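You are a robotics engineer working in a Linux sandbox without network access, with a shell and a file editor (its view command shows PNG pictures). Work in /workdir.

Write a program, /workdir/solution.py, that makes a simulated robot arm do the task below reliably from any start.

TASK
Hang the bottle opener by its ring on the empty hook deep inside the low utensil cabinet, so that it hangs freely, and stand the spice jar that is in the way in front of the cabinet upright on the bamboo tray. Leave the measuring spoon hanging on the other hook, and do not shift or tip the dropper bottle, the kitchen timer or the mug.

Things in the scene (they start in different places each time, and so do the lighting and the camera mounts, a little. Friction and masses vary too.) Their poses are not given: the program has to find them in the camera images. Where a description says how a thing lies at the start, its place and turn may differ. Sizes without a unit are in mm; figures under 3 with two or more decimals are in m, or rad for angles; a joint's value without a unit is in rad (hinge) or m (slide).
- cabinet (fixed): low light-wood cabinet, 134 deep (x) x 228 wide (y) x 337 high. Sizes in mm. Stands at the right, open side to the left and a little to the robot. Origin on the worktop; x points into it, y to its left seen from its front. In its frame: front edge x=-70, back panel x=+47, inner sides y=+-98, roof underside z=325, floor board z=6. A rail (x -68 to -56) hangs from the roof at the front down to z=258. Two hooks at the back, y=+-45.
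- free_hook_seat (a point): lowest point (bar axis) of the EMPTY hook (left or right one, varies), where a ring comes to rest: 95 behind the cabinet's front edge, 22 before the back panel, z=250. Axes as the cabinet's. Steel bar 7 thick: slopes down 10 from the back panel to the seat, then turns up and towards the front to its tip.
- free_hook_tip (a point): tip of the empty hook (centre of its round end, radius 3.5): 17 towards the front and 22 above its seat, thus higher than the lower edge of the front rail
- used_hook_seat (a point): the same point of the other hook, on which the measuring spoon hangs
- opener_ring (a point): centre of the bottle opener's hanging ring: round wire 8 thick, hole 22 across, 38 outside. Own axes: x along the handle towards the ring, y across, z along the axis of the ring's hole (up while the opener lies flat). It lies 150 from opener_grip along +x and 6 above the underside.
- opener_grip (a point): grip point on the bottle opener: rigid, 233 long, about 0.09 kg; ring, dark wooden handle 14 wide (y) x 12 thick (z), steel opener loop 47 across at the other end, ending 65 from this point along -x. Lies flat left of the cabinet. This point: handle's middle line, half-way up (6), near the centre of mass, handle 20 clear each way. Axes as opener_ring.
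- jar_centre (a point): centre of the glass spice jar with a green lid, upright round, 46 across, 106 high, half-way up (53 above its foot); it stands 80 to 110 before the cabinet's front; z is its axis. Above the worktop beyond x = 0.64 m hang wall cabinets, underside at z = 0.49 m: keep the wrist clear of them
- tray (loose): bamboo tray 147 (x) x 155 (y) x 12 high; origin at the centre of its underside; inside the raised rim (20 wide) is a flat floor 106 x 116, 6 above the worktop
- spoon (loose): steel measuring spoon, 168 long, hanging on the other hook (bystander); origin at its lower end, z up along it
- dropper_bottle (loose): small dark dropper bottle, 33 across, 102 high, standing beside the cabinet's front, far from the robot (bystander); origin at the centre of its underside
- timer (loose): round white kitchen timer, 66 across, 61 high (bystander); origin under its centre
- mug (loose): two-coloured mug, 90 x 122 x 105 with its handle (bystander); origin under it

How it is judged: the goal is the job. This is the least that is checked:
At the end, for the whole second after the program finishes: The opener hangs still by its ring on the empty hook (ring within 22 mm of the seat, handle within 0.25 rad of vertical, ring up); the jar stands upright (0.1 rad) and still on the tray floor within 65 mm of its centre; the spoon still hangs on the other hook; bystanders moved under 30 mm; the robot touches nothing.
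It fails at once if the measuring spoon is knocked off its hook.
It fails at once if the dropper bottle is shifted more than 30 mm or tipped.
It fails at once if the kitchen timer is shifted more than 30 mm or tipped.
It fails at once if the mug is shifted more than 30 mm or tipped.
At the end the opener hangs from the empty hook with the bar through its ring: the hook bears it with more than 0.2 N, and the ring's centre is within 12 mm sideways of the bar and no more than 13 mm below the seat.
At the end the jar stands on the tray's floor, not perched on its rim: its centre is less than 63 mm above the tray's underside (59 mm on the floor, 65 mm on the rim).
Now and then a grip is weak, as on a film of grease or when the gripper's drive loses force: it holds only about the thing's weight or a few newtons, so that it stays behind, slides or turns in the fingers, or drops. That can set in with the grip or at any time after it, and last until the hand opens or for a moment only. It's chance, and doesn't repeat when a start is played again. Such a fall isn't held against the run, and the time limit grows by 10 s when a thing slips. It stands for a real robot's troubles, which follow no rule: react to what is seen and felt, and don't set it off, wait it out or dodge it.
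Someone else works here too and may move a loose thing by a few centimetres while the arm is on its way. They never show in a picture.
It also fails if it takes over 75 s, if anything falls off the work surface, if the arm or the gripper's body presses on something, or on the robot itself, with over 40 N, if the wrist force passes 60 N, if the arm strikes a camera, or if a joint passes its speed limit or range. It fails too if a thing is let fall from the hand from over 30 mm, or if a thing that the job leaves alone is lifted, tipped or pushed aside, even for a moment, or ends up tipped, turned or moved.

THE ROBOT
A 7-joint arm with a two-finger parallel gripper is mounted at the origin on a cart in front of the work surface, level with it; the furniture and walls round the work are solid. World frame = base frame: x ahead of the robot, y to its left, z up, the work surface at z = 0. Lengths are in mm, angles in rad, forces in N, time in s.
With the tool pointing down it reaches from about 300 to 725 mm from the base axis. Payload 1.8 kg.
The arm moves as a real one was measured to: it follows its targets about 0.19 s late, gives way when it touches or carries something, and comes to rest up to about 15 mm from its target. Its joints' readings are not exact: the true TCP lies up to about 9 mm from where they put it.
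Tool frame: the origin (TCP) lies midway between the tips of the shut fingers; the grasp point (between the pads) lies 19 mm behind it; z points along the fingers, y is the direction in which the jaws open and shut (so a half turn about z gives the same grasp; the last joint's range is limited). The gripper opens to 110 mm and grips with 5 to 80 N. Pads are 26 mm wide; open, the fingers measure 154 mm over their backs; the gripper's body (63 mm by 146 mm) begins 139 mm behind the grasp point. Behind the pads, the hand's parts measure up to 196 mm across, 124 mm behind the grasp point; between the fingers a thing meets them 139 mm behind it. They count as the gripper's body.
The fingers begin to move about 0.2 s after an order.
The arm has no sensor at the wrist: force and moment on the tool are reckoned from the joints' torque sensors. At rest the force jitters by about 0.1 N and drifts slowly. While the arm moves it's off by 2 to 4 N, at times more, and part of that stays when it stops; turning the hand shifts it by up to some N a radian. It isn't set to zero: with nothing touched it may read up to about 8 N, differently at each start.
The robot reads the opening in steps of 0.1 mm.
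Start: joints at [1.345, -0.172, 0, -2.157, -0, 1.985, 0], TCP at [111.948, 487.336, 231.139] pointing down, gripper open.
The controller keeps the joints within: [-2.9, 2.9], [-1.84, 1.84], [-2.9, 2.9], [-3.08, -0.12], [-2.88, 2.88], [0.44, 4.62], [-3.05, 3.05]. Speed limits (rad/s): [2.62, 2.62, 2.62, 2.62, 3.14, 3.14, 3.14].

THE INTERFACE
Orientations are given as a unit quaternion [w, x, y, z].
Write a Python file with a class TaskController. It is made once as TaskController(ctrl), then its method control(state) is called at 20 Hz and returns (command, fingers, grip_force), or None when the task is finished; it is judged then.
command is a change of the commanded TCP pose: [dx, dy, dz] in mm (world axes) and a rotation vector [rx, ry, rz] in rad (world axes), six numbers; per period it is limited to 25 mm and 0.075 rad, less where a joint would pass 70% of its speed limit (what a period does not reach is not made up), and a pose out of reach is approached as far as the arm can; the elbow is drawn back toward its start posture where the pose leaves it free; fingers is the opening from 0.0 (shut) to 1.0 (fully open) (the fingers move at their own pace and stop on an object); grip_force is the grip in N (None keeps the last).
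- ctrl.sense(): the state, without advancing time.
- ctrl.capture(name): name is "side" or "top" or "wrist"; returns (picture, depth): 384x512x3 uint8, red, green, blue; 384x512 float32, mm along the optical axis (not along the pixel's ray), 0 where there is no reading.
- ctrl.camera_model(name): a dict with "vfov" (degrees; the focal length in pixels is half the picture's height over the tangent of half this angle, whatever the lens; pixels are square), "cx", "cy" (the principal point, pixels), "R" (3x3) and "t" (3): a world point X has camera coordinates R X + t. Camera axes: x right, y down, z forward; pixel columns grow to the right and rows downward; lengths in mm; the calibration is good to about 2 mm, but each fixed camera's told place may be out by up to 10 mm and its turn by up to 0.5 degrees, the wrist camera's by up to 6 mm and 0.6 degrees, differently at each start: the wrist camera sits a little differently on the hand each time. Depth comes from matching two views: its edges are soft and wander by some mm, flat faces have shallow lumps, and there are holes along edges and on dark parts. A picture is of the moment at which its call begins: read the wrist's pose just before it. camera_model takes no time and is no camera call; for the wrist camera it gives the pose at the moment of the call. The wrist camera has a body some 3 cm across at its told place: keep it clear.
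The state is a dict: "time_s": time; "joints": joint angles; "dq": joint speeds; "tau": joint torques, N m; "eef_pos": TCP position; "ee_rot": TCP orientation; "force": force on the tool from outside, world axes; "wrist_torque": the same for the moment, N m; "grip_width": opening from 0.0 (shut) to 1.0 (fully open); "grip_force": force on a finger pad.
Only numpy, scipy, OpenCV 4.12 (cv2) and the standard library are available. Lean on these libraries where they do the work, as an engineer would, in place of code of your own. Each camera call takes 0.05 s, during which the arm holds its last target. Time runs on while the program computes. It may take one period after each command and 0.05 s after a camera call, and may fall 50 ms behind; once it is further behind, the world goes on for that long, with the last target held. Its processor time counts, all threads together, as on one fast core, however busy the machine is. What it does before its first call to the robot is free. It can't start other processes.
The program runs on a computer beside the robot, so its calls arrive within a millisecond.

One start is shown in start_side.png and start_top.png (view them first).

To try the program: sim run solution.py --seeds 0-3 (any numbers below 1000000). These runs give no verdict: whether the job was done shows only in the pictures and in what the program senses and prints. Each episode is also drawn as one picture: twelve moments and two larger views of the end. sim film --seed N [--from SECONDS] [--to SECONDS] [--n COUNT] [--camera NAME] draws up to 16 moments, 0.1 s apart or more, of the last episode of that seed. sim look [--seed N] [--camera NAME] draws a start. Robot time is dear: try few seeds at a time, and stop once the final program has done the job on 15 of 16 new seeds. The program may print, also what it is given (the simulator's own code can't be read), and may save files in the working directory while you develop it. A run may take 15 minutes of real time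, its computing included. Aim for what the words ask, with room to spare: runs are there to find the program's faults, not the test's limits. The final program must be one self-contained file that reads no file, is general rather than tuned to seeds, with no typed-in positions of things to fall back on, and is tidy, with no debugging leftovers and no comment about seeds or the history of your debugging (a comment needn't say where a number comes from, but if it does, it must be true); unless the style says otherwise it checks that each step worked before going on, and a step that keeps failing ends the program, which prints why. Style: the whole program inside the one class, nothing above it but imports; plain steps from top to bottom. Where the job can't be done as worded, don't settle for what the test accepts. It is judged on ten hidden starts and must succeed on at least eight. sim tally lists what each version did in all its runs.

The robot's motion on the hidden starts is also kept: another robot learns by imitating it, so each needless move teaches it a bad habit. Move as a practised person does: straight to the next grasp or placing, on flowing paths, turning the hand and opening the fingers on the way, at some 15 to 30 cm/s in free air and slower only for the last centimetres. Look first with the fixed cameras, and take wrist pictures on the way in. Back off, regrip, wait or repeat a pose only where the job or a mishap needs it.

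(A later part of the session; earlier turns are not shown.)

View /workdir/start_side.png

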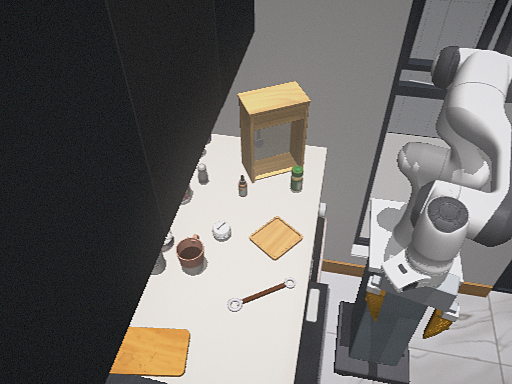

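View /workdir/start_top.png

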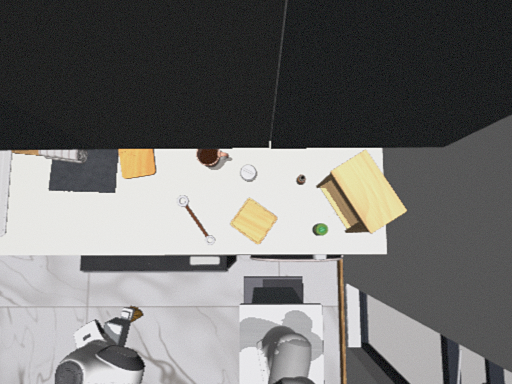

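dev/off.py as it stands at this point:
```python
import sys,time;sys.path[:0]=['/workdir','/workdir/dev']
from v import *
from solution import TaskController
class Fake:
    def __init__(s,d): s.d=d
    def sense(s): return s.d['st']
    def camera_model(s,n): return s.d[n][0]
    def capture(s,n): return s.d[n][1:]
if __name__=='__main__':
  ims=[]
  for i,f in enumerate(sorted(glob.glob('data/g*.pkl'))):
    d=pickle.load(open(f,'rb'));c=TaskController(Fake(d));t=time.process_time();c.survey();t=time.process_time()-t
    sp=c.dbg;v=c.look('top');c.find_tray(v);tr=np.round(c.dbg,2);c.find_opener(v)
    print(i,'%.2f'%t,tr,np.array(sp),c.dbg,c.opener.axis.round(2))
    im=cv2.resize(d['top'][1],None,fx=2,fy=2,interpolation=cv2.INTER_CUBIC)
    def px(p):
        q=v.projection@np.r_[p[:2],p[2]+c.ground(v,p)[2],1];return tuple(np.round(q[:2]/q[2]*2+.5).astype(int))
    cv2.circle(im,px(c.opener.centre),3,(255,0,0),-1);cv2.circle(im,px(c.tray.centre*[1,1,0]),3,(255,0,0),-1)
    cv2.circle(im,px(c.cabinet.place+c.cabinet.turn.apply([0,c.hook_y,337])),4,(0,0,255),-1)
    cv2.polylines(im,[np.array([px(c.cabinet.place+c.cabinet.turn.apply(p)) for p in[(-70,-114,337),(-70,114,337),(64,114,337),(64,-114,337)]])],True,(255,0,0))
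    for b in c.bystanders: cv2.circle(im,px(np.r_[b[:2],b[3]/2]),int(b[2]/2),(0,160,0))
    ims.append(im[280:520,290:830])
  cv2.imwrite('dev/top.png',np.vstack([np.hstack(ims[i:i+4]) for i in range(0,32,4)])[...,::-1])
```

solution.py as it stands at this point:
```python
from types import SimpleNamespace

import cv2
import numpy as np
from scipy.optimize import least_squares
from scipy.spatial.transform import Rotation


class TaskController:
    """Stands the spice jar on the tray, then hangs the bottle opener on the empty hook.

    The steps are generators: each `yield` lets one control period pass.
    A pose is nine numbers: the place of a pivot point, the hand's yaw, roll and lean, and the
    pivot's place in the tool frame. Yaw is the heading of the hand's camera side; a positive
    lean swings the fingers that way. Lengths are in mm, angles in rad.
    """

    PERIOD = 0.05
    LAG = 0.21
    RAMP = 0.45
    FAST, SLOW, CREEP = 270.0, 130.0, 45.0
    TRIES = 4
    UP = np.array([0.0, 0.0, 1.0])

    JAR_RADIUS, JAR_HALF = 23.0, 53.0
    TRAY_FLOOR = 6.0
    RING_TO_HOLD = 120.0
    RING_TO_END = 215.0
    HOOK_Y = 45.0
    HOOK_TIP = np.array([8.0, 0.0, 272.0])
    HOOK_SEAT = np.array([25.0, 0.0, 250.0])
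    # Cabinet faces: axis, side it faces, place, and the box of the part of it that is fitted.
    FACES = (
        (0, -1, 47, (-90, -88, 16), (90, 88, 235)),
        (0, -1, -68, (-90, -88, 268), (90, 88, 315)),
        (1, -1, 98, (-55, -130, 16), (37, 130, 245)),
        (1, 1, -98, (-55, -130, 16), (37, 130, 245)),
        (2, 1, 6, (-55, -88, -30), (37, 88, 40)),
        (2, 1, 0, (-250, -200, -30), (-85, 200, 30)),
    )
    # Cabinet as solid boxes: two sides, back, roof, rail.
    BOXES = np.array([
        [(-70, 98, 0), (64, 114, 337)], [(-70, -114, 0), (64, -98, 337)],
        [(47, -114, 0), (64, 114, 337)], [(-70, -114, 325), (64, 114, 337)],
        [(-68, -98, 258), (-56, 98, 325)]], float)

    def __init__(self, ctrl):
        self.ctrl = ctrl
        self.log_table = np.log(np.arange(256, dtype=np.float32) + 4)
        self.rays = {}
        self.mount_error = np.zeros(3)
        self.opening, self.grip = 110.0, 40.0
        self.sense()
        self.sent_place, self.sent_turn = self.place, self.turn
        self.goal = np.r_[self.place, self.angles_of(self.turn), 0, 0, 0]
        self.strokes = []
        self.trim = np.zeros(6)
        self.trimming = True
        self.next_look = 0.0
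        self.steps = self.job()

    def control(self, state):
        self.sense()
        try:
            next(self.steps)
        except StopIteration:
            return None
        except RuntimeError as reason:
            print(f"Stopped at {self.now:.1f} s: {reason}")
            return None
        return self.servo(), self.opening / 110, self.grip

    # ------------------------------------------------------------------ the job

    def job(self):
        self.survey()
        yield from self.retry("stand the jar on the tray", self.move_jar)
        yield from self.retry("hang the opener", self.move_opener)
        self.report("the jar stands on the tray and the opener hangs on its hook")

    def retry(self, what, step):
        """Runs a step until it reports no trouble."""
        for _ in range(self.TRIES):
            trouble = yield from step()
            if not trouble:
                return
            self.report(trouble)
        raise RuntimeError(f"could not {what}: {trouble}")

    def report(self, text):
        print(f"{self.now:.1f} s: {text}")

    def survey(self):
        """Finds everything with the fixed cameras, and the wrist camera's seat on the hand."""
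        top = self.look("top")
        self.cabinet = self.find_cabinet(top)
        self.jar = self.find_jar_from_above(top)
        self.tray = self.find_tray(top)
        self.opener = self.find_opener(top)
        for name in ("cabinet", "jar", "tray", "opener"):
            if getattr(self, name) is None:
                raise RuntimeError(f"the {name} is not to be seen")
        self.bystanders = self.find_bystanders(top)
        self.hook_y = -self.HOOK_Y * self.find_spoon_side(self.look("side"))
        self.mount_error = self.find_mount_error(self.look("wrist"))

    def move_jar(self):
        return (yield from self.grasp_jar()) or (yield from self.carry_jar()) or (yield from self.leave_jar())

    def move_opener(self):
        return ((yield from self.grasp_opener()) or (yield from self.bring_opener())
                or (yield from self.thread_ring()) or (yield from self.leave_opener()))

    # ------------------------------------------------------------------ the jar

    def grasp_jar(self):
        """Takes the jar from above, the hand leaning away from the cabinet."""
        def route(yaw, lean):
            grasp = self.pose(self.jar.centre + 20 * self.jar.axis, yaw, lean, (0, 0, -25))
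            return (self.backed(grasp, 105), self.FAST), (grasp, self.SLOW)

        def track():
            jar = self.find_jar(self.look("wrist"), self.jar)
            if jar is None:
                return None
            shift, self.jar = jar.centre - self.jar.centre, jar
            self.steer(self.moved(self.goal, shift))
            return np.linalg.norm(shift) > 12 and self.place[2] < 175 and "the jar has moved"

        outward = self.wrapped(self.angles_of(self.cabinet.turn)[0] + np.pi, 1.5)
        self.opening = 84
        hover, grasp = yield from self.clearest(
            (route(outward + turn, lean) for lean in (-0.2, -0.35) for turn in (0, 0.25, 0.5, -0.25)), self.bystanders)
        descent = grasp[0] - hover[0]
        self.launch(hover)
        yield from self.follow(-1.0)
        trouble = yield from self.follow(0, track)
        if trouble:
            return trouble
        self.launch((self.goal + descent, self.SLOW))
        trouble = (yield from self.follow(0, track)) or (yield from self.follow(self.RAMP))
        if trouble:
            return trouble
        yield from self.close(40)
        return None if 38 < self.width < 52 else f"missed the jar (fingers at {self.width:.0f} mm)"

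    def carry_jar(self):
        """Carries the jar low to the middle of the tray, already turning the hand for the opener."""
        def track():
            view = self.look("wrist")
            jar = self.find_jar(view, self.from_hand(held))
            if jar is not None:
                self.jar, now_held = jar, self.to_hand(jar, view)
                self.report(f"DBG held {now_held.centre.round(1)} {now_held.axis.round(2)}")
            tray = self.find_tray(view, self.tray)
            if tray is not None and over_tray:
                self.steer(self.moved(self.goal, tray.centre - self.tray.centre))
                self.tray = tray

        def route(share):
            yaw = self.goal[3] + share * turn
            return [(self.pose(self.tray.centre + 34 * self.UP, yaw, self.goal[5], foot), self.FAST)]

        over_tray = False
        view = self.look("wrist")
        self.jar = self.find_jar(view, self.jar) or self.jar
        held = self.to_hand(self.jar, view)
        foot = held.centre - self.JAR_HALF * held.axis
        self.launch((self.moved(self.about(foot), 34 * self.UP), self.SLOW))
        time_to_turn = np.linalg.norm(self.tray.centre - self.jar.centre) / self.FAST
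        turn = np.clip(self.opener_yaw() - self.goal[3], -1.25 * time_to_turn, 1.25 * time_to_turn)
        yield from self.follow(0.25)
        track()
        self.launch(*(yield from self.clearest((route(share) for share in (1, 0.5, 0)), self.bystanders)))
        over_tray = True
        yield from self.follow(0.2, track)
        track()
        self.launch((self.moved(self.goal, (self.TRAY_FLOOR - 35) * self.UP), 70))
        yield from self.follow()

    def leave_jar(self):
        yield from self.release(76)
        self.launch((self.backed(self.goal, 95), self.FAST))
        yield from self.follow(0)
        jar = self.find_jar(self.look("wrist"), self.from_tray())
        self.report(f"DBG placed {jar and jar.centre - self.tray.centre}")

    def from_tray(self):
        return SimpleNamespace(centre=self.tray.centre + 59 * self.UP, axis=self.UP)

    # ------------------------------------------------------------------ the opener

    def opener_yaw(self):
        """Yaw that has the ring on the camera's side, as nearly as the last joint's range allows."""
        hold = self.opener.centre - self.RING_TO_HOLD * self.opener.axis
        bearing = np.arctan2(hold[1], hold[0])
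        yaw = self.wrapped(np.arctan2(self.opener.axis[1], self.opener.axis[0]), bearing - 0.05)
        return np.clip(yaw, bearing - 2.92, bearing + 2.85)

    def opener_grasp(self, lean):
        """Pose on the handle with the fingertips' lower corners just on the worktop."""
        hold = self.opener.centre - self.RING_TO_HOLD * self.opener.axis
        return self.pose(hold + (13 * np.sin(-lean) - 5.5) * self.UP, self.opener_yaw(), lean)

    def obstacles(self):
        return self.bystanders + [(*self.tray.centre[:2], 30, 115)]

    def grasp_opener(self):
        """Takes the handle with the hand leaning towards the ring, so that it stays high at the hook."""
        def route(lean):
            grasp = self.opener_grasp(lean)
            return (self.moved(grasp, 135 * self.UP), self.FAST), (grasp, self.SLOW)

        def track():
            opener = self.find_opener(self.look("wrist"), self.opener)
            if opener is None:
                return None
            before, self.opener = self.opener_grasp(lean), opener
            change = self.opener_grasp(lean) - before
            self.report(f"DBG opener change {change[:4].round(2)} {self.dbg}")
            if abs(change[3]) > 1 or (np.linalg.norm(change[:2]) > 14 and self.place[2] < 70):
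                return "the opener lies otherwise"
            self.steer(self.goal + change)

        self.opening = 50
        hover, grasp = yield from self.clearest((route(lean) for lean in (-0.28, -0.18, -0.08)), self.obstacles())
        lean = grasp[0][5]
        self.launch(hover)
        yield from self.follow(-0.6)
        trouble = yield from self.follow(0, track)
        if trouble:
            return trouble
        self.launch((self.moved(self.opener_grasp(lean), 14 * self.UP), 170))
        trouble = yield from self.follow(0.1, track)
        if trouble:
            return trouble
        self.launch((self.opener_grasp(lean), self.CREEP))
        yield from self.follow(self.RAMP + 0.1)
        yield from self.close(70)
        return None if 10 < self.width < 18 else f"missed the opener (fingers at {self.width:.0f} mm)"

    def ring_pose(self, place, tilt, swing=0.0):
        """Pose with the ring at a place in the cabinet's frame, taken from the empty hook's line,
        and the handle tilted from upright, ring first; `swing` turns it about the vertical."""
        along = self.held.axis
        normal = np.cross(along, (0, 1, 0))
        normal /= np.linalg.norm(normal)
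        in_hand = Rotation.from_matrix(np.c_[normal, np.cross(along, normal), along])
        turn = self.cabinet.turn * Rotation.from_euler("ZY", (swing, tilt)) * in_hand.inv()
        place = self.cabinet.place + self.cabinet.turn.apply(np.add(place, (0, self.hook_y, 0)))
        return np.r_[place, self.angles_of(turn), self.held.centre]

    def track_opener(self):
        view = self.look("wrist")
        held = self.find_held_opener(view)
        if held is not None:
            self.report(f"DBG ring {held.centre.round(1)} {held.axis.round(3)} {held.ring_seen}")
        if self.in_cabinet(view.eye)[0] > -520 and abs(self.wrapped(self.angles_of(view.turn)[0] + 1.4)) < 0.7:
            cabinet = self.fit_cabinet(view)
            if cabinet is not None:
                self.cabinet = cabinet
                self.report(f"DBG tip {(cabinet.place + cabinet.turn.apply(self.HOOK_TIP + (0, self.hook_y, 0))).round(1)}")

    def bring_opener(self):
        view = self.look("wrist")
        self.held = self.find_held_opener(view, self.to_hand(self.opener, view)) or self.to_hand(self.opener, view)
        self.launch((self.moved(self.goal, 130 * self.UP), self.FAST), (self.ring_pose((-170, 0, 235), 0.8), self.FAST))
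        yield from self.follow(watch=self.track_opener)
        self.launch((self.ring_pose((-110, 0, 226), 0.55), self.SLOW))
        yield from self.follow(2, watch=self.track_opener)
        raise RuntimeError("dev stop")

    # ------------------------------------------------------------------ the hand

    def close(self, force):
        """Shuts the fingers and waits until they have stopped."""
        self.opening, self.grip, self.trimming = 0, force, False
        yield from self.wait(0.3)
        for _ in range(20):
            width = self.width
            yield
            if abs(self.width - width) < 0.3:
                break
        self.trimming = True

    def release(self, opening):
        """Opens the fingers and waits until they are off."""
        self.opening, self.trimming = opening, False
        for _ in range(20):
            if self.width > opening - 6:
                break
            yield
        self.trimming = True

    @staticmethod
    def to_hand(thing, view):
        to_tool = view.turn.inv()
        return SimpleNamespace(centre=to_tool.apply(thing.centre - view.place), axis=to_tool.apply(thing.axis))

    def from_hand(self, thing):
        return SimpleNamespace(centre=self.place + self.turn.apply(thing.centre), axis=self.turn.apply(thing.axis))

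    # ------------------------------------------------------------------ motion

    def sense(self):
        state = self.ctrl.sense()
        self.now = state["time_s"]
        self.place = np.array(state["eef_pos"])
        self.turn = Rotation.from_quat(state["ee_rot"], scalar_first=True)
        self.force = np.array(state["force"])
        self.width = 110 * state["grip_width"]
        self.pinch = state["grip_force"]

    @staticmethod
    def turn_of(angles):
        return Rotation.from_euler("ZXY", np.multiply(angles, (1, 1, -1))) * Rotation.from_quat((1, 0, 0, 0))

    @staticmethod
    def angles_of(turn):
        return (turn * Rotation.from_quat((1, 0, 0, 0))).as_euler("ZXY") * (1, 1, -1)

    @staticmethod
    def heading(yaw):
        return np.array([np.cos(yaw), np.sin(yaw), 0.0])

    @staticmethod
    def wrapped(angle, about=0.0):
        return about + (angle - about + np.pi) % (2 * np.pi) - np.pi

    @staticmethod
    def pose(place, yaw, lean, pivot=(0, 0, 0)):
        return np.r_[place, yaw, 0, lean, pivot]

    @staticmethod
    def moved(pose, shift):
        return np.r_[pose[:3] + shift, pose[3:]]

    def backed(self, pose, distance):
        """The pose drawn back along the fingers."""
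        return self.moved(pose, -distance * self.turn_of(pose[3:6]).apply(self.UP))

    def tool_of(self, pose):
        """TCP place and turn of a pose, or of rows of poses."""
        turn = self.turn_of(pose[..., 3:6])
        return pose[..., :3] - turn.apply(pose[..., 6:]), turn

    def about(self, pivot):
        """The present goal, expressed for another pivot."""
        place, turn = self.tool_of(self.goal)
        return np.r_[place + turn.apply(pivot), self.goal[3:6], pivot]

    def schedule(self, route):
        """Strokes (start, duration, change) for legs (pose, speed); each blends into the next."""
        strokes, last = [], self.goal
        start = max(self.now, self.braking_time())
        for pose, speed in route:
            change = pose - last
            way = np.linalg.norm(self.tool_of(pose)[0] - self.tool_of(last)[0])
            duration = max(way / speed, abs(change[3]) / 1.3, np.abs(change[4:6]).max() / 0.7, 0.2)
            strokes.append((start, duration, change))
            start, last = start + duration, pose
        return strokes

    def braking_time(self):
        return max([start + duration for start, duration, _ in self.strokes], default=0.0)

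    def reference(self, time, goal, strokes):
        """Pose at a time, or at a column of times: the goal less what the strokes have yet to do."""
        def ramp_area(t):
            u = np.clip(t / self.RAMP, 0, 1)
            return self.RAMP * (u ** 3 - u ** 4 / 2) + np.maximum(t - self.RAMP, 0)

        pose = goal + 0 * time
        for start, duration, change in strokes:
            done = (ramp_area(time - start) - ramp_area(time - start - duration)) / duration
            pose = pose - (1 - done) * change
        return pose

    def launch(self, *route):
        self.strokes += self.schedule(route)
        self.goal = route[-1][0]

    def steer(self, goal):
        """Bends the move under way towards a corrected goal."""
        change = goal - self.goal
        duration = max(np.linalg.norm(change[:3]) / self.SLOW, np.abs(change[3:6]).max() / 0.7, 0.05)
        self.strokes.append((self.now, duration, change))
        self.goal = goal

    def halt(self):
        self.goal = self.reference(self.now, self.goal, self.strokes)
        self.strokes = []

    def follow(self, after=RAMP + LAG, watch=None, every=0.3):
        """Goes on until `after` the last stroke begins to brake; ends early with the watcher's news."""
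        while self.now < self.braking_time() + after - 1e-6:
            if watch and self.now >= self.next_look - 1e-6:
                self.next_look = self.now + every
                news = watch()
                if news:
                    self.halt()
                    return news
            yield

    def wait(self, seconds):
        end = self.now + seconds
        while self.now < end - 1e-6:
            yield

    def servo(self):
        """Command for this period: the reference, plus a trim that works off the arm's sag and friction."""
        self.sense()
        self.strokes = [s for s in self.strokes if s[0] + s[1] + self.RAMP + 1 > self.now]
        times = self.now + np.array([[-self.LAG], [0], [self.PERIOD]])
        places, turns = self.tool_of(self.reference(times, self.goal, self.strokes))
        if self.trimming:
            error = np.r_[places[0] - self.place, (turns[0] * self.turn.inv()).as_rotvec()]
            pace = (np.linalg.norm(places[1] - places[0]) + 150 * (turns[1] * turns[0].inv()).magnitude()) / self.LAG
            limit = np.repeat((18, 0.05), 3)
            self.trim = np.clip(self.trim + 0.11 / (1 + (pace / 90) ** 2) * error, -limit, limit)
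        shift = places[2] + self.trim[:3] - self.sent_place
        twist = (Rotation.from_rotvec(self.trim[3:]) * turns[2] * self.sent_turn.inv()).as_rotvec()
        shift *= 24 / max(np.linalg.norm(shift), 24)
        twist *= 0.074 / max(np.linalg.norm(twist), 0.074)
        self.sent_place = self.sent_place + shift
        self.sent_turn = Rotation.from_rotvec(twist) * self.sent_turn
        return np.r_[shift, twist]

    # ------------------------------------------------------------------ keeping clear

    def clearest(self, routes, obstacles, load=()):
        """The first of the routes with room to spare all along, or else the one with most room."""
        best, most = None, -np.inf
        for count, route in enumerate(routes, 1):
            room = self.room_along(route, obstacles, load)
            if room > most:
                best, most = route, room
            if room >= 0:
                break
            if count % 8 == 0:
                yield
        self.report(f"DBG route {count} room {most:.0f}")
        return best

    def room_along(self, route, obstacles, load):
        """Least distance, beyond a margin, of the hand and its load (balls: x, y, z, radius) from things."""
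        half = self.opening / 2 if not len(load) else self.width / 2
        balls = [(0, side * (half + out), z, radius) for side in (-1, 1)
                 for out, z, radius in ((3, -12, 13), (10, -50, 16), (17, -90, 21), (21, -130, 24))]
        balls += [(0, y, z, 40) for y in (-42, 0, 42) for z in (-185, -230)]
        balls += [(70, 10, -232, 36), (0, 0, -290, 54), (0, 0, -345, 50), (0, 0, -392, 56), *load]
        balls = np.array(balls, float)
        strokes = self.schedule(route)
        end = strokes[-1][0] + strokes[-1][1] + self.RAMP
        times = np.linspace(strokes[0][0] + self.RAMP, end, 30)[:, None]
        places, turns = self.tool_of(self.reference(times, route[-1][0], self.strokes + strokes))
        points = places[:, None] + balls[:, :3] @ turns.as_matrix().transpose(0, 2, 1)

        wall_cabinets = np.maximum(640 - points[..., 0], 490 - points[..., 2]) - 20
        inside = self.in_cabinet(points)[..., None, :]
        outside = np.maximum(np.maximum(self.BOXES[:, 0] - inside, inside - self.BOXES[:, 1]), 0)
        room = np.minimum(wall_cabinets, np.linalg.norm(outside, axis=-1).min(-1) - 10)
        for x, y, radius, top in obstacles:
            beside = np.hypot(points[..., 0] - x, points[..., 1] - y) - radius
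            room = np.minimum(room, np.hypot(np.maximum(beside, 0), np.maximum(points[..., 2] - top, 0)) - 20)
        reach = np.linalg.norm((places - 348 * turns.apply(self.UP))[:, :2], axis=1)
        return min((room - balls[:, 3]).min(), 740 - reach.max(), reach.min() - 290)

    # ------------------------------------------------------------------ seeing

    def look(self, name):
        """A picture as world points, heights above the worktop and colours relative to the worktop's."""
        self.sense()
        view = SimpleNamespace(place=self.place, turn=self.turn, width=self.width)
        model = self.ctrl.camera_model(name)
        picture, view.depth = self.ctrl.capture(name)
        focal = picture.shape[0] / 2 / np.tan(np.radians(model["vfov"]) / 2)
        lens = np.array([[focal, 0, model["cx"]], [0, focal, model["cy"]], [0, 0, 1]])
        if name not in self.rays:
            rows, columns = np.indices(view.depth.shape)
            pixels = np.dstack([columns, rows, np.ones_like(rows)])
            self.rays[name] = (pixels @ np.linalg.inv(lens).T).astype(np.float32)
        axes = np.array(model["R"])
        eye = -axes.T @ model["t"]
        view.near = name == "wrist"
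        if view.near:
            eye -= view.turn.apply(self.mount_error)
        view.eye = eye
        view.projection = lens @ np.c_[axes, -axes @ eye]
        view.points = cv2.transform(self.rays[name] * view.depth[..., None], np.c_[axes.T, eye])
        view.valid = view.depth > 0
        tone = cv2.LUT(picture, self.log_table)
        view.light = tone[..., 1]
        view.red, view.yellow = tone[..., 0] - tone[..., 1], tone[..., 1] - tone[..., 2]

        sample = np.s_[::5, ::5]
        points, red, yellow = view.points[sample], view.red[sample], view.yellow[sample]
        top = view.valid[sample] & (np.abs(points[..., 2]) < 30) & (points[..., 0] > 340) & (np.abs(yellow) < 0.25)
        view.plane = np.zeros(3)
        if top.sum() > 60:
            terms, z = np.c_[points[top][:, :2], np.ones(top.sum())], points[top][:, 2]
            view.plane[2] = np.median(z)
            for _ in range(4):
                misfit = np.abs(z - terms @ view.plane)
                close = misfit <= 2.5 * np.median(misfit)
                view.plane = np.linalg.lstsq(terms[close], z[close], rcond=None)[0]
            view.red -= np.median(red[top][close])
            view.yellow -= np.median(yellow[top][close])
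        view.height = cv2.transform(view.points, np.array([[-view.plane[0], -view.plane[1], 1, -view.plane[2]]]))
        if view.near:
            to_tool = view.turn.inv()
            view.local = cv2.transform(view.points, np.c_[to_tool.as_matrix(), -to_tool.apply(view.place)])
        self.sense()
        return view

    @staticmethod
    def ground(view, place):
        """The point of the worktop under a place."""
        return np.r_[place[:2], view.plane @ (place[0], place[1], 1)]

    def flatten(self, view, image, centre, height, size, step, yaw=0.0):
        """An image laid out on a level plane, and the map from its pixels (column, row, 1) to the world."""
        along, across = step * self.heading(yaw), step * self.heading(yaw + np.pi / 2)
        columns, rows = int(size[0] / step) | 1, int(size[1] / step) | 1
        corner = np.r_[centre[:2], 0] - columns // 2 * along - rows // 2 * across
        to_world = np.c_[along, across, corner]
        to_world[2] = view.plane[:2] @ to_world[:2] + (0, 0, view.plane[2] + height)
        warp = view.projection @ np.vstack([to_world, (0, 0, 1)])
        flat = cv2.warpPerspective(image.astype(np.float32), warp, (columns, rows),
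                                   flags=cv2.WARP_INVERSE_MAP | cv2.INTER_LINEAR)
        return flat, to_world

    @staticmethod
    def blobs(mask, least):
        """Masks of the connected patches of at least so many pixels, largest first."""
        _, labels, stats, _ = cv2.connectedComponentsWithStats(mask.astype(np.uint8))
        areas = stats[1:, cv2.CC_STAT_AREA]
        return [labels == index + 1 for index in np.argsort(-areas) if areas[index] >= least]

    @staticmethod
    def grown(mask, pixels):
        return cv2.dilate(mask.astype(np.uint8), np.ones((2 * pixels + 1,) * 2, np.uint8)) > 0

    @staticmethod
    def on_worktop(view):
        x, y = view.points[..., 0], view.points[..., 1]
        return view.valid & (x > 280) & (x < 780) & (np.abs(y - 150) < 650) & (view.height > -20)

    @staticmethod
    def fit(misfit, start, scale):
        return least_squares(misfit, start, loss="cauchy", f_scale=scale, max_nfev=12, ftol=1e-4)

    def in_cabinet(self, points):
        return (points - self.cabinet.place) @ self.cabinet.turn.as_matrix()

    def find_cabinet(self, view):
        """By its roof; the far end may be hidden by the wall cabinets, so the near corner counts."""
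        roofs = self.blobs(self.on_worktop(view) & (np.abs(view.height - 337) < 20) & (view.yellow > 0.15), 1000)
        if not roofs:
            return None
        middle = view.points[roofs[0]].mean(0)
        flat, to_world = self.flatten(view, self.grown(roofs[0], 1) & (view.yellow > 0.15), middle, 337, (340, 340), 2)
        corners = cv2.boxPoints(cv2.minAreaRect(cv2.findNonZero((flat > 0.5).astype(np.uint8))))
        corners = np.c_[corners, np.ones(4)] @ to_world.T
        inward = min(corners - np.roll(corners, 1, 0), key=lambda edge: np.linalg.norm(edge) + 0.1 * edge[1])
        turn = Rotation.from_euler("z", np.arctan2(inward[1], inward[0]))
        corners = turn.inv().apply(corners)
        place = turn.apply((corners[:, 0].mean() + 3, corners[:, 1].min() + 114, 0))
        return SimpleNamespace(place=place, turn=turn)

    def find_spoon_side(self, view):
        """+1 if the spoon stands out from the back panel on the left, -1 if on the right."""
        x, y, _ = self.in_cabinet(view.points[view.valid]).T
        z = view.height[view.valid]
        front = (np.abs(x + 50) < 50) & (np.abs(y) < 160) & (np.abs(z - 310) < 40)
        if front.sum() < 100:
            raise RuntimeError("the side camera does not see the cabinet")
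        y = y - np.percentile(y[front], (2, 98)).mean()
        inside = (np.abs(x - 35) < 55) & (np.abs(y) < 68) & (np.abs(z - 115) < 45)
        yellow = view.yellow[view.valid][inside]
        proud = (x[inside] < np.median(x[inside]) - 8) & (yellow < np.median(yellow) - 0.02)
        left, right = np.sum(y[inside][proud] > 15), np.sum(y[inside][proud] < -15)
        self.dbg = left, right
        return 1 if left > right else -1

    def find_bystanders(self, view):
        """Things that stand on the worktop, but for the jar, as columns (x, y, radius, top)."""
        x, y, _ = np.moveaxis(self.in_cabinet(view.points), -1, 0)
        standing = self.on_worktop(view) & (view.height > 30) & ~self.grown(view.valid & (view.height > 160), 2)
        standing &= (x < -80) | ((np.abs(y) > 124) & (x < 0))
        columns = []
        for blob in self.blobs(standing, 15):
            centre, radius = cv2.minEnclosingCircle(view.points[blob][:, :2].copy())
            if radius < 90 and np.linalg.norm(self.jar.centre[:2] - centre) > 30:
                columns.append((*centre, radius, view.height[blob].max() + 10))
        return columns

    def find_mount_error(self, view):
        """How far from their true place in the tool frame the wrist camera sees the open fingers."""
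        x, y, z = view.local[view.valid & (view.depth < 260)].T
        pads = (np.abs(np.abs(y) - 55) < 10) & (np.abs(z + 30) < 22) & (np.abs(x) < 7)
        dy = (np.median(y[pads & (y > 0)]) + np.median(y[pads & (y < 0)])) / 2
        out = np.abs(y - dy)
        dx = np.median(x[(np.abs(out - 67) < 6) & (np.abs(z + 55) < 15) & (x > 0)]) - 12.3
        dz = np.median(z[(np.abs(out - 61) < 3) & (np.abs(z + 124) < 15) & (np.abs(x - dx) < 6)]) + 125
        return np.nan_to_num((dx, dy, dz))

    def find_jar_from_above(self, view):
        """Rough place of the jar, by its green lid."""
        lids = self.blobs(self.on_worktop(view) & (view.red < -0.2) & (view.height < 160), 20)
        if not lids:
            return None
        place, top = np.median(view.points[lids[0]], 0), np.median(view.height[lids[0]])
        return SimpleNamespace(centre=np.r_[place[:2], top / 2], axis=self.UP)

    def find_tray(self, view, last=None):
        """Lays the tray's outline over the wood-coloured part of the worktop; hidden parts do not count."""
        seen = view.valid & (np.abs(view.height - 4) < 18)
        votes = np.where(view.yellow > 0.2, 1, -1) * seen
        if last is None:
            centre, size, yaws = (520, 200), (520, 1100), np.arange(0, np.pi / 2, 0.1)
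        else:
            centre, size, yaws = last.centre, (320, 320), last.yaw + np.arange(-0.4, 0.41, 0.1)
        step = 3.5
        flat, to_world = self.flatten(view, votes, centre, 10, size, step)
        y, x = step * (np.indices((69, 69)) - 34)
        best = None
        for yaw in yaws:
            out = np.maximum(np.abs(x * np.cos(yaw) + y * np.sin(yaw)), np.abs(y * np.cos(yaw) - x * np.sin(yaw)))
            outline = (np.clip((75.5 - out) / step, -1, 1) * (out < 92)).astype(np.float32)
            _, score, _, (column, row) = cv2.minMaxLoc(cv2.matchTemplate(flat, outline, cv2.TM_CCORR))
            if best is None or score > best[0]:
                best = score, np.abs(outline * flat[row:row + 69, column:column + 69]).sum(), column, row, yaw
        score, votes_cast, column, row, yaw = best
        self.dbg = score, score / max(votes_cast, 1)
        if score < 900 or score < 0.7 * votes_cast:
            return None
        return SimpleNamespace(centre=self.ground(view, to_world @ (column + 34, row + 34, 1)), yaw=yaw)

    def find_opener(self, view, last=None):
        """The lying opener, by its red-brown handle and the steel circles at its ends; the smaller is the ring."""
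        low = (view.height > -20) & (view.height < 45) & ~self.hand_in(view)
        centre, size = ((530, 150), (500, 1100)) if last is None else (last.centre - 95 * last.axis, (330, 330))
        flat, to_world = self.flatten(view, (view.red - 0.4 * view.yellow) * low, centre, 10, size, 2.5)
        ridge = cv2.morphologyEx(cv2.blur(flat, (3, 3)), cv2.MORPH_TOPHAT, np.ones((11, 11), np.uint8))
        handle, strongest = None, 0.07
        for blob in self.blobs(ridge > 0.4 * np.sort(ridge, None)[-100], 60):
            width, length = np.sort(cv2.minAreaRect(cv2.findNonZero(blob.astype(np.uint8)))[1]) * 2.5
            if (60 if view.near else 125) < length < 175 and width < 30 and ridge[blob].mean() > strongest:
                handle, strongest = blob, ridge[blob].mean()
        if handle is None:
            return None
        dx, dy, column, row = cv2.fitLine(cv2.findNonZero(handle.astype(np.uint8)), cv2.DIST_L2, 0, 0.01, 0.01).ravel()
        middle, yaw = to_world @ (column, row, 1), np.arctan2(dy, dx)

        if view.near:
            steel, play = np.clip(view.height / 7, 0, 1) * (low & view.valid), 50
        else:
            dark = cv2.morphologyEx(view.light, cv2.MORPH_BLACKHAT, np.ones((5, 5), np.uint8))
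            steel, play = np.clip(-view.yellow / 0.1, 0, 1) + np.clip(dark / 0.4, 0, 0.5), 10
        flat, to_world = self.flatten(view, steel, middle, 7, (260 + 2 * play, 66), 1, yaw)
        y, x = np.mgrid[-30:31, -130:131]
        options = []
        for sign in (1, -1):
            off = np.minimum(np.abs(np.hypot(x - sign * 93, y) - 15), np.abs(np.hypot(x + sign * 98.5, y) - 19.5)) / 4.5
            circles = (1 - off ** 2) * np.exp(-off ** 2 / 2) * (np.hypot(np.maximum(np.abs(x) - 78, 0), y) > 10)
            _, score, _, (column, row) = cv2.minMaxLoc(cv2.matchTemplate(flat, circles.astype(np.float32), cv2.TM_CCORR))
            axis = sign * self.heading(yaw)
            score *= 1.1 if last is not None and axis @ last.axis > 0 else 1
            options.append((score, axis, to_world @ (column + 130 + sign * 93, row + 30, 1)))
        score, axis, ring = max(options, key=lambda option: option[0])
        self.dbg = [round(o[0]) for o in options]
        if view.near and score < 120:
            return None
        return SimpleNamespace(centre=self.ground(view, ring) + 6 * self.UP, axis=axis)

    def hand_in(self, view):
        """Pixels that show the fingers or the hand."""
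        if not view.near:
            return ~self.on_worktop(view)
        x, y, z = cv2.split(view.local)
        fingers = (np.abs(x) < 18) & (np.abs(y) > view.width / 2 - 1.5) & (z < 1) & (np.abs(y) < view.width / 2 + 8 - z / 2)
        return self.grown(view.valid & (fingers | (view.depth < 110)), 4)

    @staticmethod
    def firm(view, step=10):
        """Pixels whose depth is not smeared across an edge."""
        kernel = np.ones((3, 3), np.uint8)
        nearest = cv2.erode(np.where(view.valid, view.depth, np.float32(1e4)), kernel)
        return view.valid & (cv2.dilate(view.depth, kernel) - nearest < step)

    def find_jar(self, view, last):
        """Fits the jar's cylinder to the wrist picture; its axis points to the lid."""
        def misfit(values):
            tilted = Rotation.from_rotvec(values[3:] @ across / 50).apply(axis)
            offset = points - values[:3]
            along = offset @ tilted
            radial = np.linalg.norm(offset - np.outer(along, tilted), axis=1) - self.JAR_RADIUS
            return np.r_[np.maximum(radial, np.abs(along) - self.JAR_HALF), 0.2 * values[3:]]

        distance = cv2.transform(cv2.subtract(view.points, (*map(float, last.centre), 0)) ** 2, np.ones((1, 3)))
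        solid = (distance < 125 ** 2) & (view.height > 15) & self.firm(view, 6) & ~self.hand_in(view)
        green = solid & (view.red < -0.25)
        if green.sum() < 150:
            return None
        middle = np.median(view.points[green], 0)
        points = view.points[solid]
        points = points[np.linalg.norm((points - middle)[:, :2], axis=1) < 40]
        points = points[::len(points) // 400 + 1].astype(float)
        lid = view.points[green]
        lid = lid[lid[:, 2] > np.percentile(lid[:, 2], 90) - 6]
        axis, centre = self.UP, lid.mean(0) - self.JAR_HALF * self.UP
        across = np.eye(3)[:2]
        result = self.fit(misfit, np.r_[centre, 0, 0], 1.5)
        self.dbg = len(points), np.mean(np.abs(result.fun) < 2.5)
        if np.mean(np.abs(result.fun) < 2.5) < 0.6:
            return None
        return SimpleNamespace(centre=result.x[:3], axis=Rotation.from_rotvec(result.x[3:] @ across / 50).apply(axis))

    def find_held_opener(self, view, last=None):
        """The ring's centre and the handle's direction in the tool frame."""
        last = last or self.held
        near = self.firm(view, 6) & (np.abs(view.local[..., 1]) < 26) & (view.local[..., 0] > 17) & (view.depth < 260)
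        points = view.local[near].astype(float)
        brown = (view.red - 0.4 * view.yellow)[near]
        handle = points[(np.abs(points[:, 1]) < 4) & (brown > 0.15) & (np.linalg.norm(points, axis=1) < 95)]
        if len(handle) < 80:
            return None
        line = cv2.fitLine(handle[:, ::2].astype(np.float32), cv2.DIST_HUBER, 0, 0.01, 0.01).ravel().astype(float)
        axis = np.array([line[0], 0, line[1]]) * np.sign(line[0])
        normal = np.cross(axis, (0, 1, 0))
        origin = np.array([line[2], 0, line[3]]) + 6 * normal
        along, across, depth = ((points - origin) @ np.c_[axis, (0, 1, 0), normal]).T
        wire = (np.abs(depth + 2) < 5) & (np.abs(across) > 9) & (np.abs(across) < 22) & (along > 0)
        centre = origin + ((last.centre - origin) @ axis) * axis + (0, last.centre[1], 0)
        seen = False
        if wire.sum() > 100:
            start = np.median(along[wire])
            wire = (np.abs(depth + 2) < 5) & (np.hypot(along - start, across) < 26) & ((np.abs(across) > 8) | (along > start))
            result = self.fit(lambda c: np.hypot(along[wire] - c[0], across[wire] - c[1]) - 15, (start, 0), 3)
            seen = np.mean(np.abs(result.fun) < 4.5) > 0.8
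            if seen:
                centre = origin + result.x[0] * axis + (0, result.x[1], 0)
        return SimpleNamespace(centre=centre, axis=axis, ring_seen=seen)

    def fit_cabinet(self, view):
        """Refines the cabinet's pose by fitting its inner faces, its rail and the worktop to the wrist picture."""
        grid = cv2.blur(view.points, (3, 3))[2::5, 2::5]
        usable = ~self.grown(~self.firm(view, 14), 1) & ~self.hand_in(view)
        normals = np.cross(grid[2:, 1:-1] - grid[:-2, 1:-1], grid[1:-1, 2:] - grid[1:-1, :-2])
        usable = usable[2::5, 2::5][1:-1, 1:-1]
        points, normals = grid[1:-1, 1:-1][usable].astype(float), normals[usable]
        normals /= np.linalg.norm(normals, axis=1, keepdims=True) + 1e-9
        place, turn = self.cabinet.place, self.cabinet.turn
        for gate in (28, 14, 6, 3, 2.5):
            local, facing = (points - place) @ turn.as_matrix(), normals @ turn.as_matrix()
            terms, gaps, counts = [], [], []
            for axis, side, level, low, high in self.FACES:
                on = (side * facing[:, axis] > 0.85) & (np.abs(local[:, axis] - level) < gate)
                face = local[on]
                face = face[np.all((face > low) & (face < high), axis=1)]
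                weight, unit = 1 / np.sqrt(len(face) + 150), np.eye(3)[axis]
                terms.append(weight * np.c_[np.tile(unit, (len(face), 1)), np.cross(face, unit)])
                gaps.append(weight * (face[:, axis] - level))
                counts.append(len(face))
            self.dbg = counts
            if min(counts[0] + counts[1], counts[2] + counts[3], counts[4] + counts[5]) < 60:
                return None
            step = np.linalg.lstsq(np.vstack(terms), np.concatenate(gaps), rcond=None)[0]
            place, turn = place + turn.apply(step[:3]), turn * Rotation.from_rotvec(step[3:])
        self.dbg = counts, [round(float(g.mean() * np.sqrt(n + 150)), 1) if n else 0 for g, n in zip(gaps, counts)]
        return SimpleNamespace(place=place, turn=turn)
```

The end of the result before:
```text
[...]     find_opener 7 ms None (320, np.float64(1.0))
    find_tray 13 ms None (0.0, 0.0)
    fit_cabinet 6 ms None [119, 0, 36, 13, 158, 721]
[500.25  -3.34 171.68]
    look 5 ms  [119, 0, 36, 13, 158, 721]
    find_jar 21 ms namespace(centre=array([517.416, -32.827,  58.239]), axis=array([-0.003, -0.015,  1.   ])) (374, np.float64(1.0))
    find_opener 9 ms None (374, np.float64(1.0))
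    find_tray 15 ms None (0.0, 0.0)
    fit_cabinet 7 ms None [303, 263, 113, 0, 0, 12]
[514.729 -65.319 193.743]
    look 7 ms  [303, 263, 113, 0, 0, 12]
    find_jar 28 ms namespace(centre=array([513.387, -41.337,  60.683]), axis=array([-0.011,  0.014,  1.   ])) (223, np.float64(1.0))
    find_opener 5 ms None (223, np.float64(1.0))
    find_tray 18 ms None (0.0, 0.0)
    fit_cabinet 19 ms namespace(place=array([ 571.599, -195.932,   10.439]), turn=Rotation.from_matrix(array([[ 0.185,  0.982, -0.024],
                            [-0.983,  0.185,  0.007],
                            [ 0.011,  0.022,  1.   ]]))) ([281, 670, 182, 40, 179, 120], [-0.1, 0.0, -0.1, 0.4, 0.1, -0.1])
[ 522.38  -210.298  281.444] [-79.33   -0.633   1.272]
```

```bash
cd /workdir; python3 - <<'E'
s=open('solution.py').read()
s=s.replace('''        proud = (x[inside] < np.median(x[inside]) - 8) & (yellow < np.median(yellow) - 0.02)
        left, right = np.sum(y[inside][proud] > 15), np.sum(y[inside][proud] < -15)
''','''        spoon = (x[inside] < np.median(x[inside]) - 8) * np.where(yellow < np.median(yellow) - 0.02, 1, 0.3)
        left, right = spoon[y[inside] > 15].sum(), spoon[y[inside] < -15].sum()
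''')
open('solution.py','w').write(s)
E
cat > dev/tail.py <<'E'


import pickle, time
_Base = TaskController
class _Tap:
    def __init__(s, c, f): s.c, s.f = c, f
    def sense(s): return s.c.sense()
    def camera_model(s, n):
        s.st = s.c.sense(); s.m = s.c.camera_model(n); return s.m
    def capture(s, n):
        r = s.c.capture(n); pickle.dump(('pic', n, s.st, s.m, r[0], r[1]), s.f, protocol=5); return r
class TaskController(_Base):
    def __init__(s, ctrl):
        name = '%d' % (int(time.time() * 1000) % 10**8); print('LOG', name)
        s._f = open('/workdir/logs/%s.pkl' % name, 'wb')
        super().__init__(_Tap(ctrl, s._f))
    def control(s, st):
        r = super().control(st)
        pickle.dump(('st', s.ctrl.sense(), r, s.reference(s.now - s.LAG, s.goal, s.strokes), s.trim.copy(),
                     {k: getattr(s, k, None) for k in ('cabinet', 'jar', 'tray', 'opener', 'held', 'hook_y', 'mount_error')}), s._f)
        s._f.flush()
        return r
E
cat > dev/run.sh <<'E'
cd /workdir; cat solution.py dev/tail.py > dev/dev.py; sim run dev/dev.py --seeds $1 2>&1 | tee -a dev/runs.txt
E
cat > dev/lg.py <<'E'
import sys;sys.path[:0]=['/workdir','/workdir/dev']
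from off import *
from scipy.spatial.transform import Rotation as R
def load(name):
    f=open('/workdir/logs/%s.pkl'%name,'rb');S=[];P=[]
    while True:
        try:r=pickle.load(f)
        except Exception:break
        (S if r[0]=='st' else P).append(r[1:])
    return S,P
def ctl(S,P,t):
    p=min([p for p in P if p[0]=='wrist'],key=lambda p:abs(p[1]['time_s']-t))
    c=TaskController(Fake({'st':p[1],'wrist':p[2:]}));s=[s for s in S if s[0]['time_s']<=p[1]['time_s']][-1]
    c.__dict__.update(s[4]);return c
if __name__=='__main__':
    S,P=load(sys.argv[2]);a,b=float(sys.argv[3]),float(sys.argv[4])
    if sys.argv[1]=='s':
        c=TaskController(Fake({'st':S[0][0]}))
        for st,r,ref,trim,o in [s for s in S if a<=s[0]['time_s']<=b][::int(sys.argv[5])]:
            p,t=c.tool_of(ref);Rm=R.from_quat(st['ee_rot'],scalar_first=True);x=''
            if o['held'] is not None:
                c.cabinet=o['cabinet'];x=(c.in_cabinet(st['eef_pos']+Rm.apply(o['held'].centre))-[0,o['hook_y'],0]).round(1)
            print('%.2f'%st['time_s'],st['eef_pos'].round(1),'e',(st['eef_pos']-p).round(1),'tr',trim[:3].round(0),'F',st['force'].round(1),'q7 %.2f w %.1f g %.0f'%(st['joints'][6],110*st['grip_width'],st['grip_force']),x)
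    else:
        W=[p for p in P if p[0]=='wrist' and a<=p[1]['time_s']<=b];n=int(sys.argv[5])
        W=[W[i] for i in np.unique(np.linspace(0,len(W)-1,n).round().astype(int))];ims=[]
        for p in W:
            im=(255*(p[3][...,::-1]/255)**.7).astype('u1').copy();cv2.putText(im,'%.2f'%p[1]['time_s'],(5,20),0,.7,(0,0,255),2);ims.append(im)
            if sys.argv[1]=='d':
                z=cv2.applyColorMap(np.clip((p[4]-120)*1.5,0,255).astype('u1'),cv2.COLORMAP_TURBO);z[p[4]==0]=0;ims.append(z)
        while len(ims)%4:ims.append(ims[0]*0)
        cv2.imwrite('/workdir/dev/a.png',np.vstack([np.hstack(ims[i:i+4]) for i in range(0,len(ims),4)]))
E
bash dev/run.sh 0,5
```

```text
seed 0: stopped at 5.31 s: the arm or the gripper's body pressed on something with over 40 N (gripper body/arm wrist3 on cabinet_c3) (5.31 s)
  peaks (forces smoothed over 0.04 s; joint_speed as a share of its limit): {'wrist_N': 30.82, 'joint_speed': 0.21}
  printed:
    LOG 16941664
    0.2 s: DBG route 8 room -46
    2.6 s: the jar has moved
    2.7 s: DBG route 8 room -46
    3.9 s: the jar has moved
    3.9 s: DBG route 8 room -46
    4.2 s: the jar has moved
    4.2 s: DBG route 8 room -46
seed 5: stopped at 4.23 s: the arm or the gripper's body pressed on something with over 40 N (gripper body/arm wrist3 on cabinet_c3) (4.23 s)
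  peaks (forces smoothed over 0.04 s; joint_speed as a share of its limit): {'wrist_N': 41.29, 'joint_speed': 0.2}
  printed:
    LOG 16942072
    0.2 s: DBG route 8 room -46
    2.5 s: the jar has moved
    2.6 s: DBG route 8 room -46
seed 0 drawn, picture: /workdir/pics/film_35_0.png
seed 5 drawn, picture: /workdir/pics/film_35_5.png
2 run
```

```bash
cd /workdir; python3 - <<'E'
s=open('solution.py').read()
s=s.replace('self.wrapped(self.angles_of(self.cabinet.turn)[0] + np.pi, 1.5)','self.cabinet.turn.as_euler("ZXY")[0] + np.pi')
s=s.replace('''room {most:.0f}")
''','''room {most:.0f}")
        if most < -14:
            raise RuntimeError("there is no way for the hand that keeps clear of things")
''')
open('solution.py','w').write(s)
E
bash dev/run.sh 0,5
```

```text
seed 0: ran (11.05 s)
  peaks (forces smoothed over 0.04 s; joint_speed as a share of its limit): {'wrist_N': 2.51, 'joint_speed': 0.39}
  printed:
    LOG 16990173
    0.1 s: DBG route 1 room 55
    2.8 s: the jar has moved
    2.8 s: DBG route 1 room 55
    5.3 s: DBG held [10.  -0.4 -8.6] [-0.2   0.   -0.98]
    5.3 s: DBG route 3 room -12
    5.4 s: DBG held [ 9.9 -0.1 -8.5] [-0.2   0.   -0.98]
    5.7 s: DBG held [10.1 -0.  -8.6] [-0.21 -0.01 -0.98]
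    6.0 s: DBG held [ 9.9 -0.3 -8.6] [-0.2  -0.   -0.98]
    6.3 s: DBG held [ 9.9 -0.3 -8.5] [-0.2   0.01 -0.98]
    6.6 s: DBG held [ 9.9 -0.1 -8.5] [-0.2   0.   -0.98]
    6.9 s: DBG held [ 9.8 -0.1 -8.5] [-0.2   0.   -0.98]
    7.2 s: DBG held [ 9.9 -0.2 -8.5] [-0.2  -0.01 -0.98]
    7.5 s: DBG held [ 9.9 -0.2 -8.5] [-0.2  -0.   -0.98]
    7.8 s: DBG held [ 9.9 -0.1 -8.5] [-0.2   0.   -0.98]
    9.8 s: DBG placed [ 0.81957849 -0.29095409 59.06041248]
    9.8 s: DBG route 3 room -19
    Stopped at 9.8 s: there is no way for the hand that keeps clear of things
seed 5: ran (18.25 s)
  peaks (forces smoothed over 0.04 s; joint_speed as a share of its limit): {'wrist_N': 2.15, 'joint_speed': 0.53}
  printed:
    LOG 16990458
    0.1 s: DBG route 1 room 10
    2.8 s: the jar has moved
    2.8 s: DBG route 1 room 3
    5.3 s: DBG held [ 6.3  0.9 -8.7] [-0.2  -0.02 -0.98]
    5.3 s: DBG route 1 room 6
    5.3 s: DBG held [ 6.4  0.6 -8.7] [-0.21 -0.02 -0.98]
    5.7 s: DBG held [ 6.4  0.4 -8.7] [-0.21 -0.   -0.98]
    6.0 s: DBG held [ 6.3  0.9 -8.8] [-0.2  -0.02 -0.98]
    6.2 s: DBG held [ 6.3  0.7 -8.7] [-0.2  -0.02 -0.98]
    8.2 s: DBG placed [-1.5304898  -0.23386546 58.91017634]
    8.2 s: DBG route 3 room -8
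    9.8 s: DBG opener change [ 6.880e+00 -5.070e+00  1.658e+01  1.000e-02] [158, 426]
    10.1 s: DBG opener change [-0.29  1.76  0.64 -0.  ] [186, 400]
    10.3 s: DBG opener change [ 1.05  0.25  0.46 -0.01] [269, 607]
    10.7 s: DBG opener change [-0.19  1.16  0.46 -0.  ] [400, 858]
    10.9 s: DBG opener change [-0.69  1.22  0.11 -0.  ] [407, 872]
    12.6 s: DBG ring [117.   -0.2 -12. ] [ 0.997  0.    -0.077] True
    12.8 s: DBG ring [117.2   0.2 -12.1] [ 0.997  0.    -0.081] True
    13.2 s: DBG ring [126.    3.1  17.8] [ 0.996  0.    -0.089] True
    15.6 s: DBG tip [ 603.1 -139.6  283.1]
    15.8 s: DBG tip [ 603.4 -139.1  282.5]
    16.1 s: DBG tip [ 603.3 -138.8  282.3]
    16.4 s: DBG tip [ 603.3 -138.9  282.4]
    16.8 s: DBG tip [ 603.5 -138.8  282.3]
    Stopped at 16.9 s: dev stop
seed 0 drawn, picture: /workdir/pics/film_37_0.png
seed 5 drawn, picture: /workdir/pics/film_37_5.png
2 run
```

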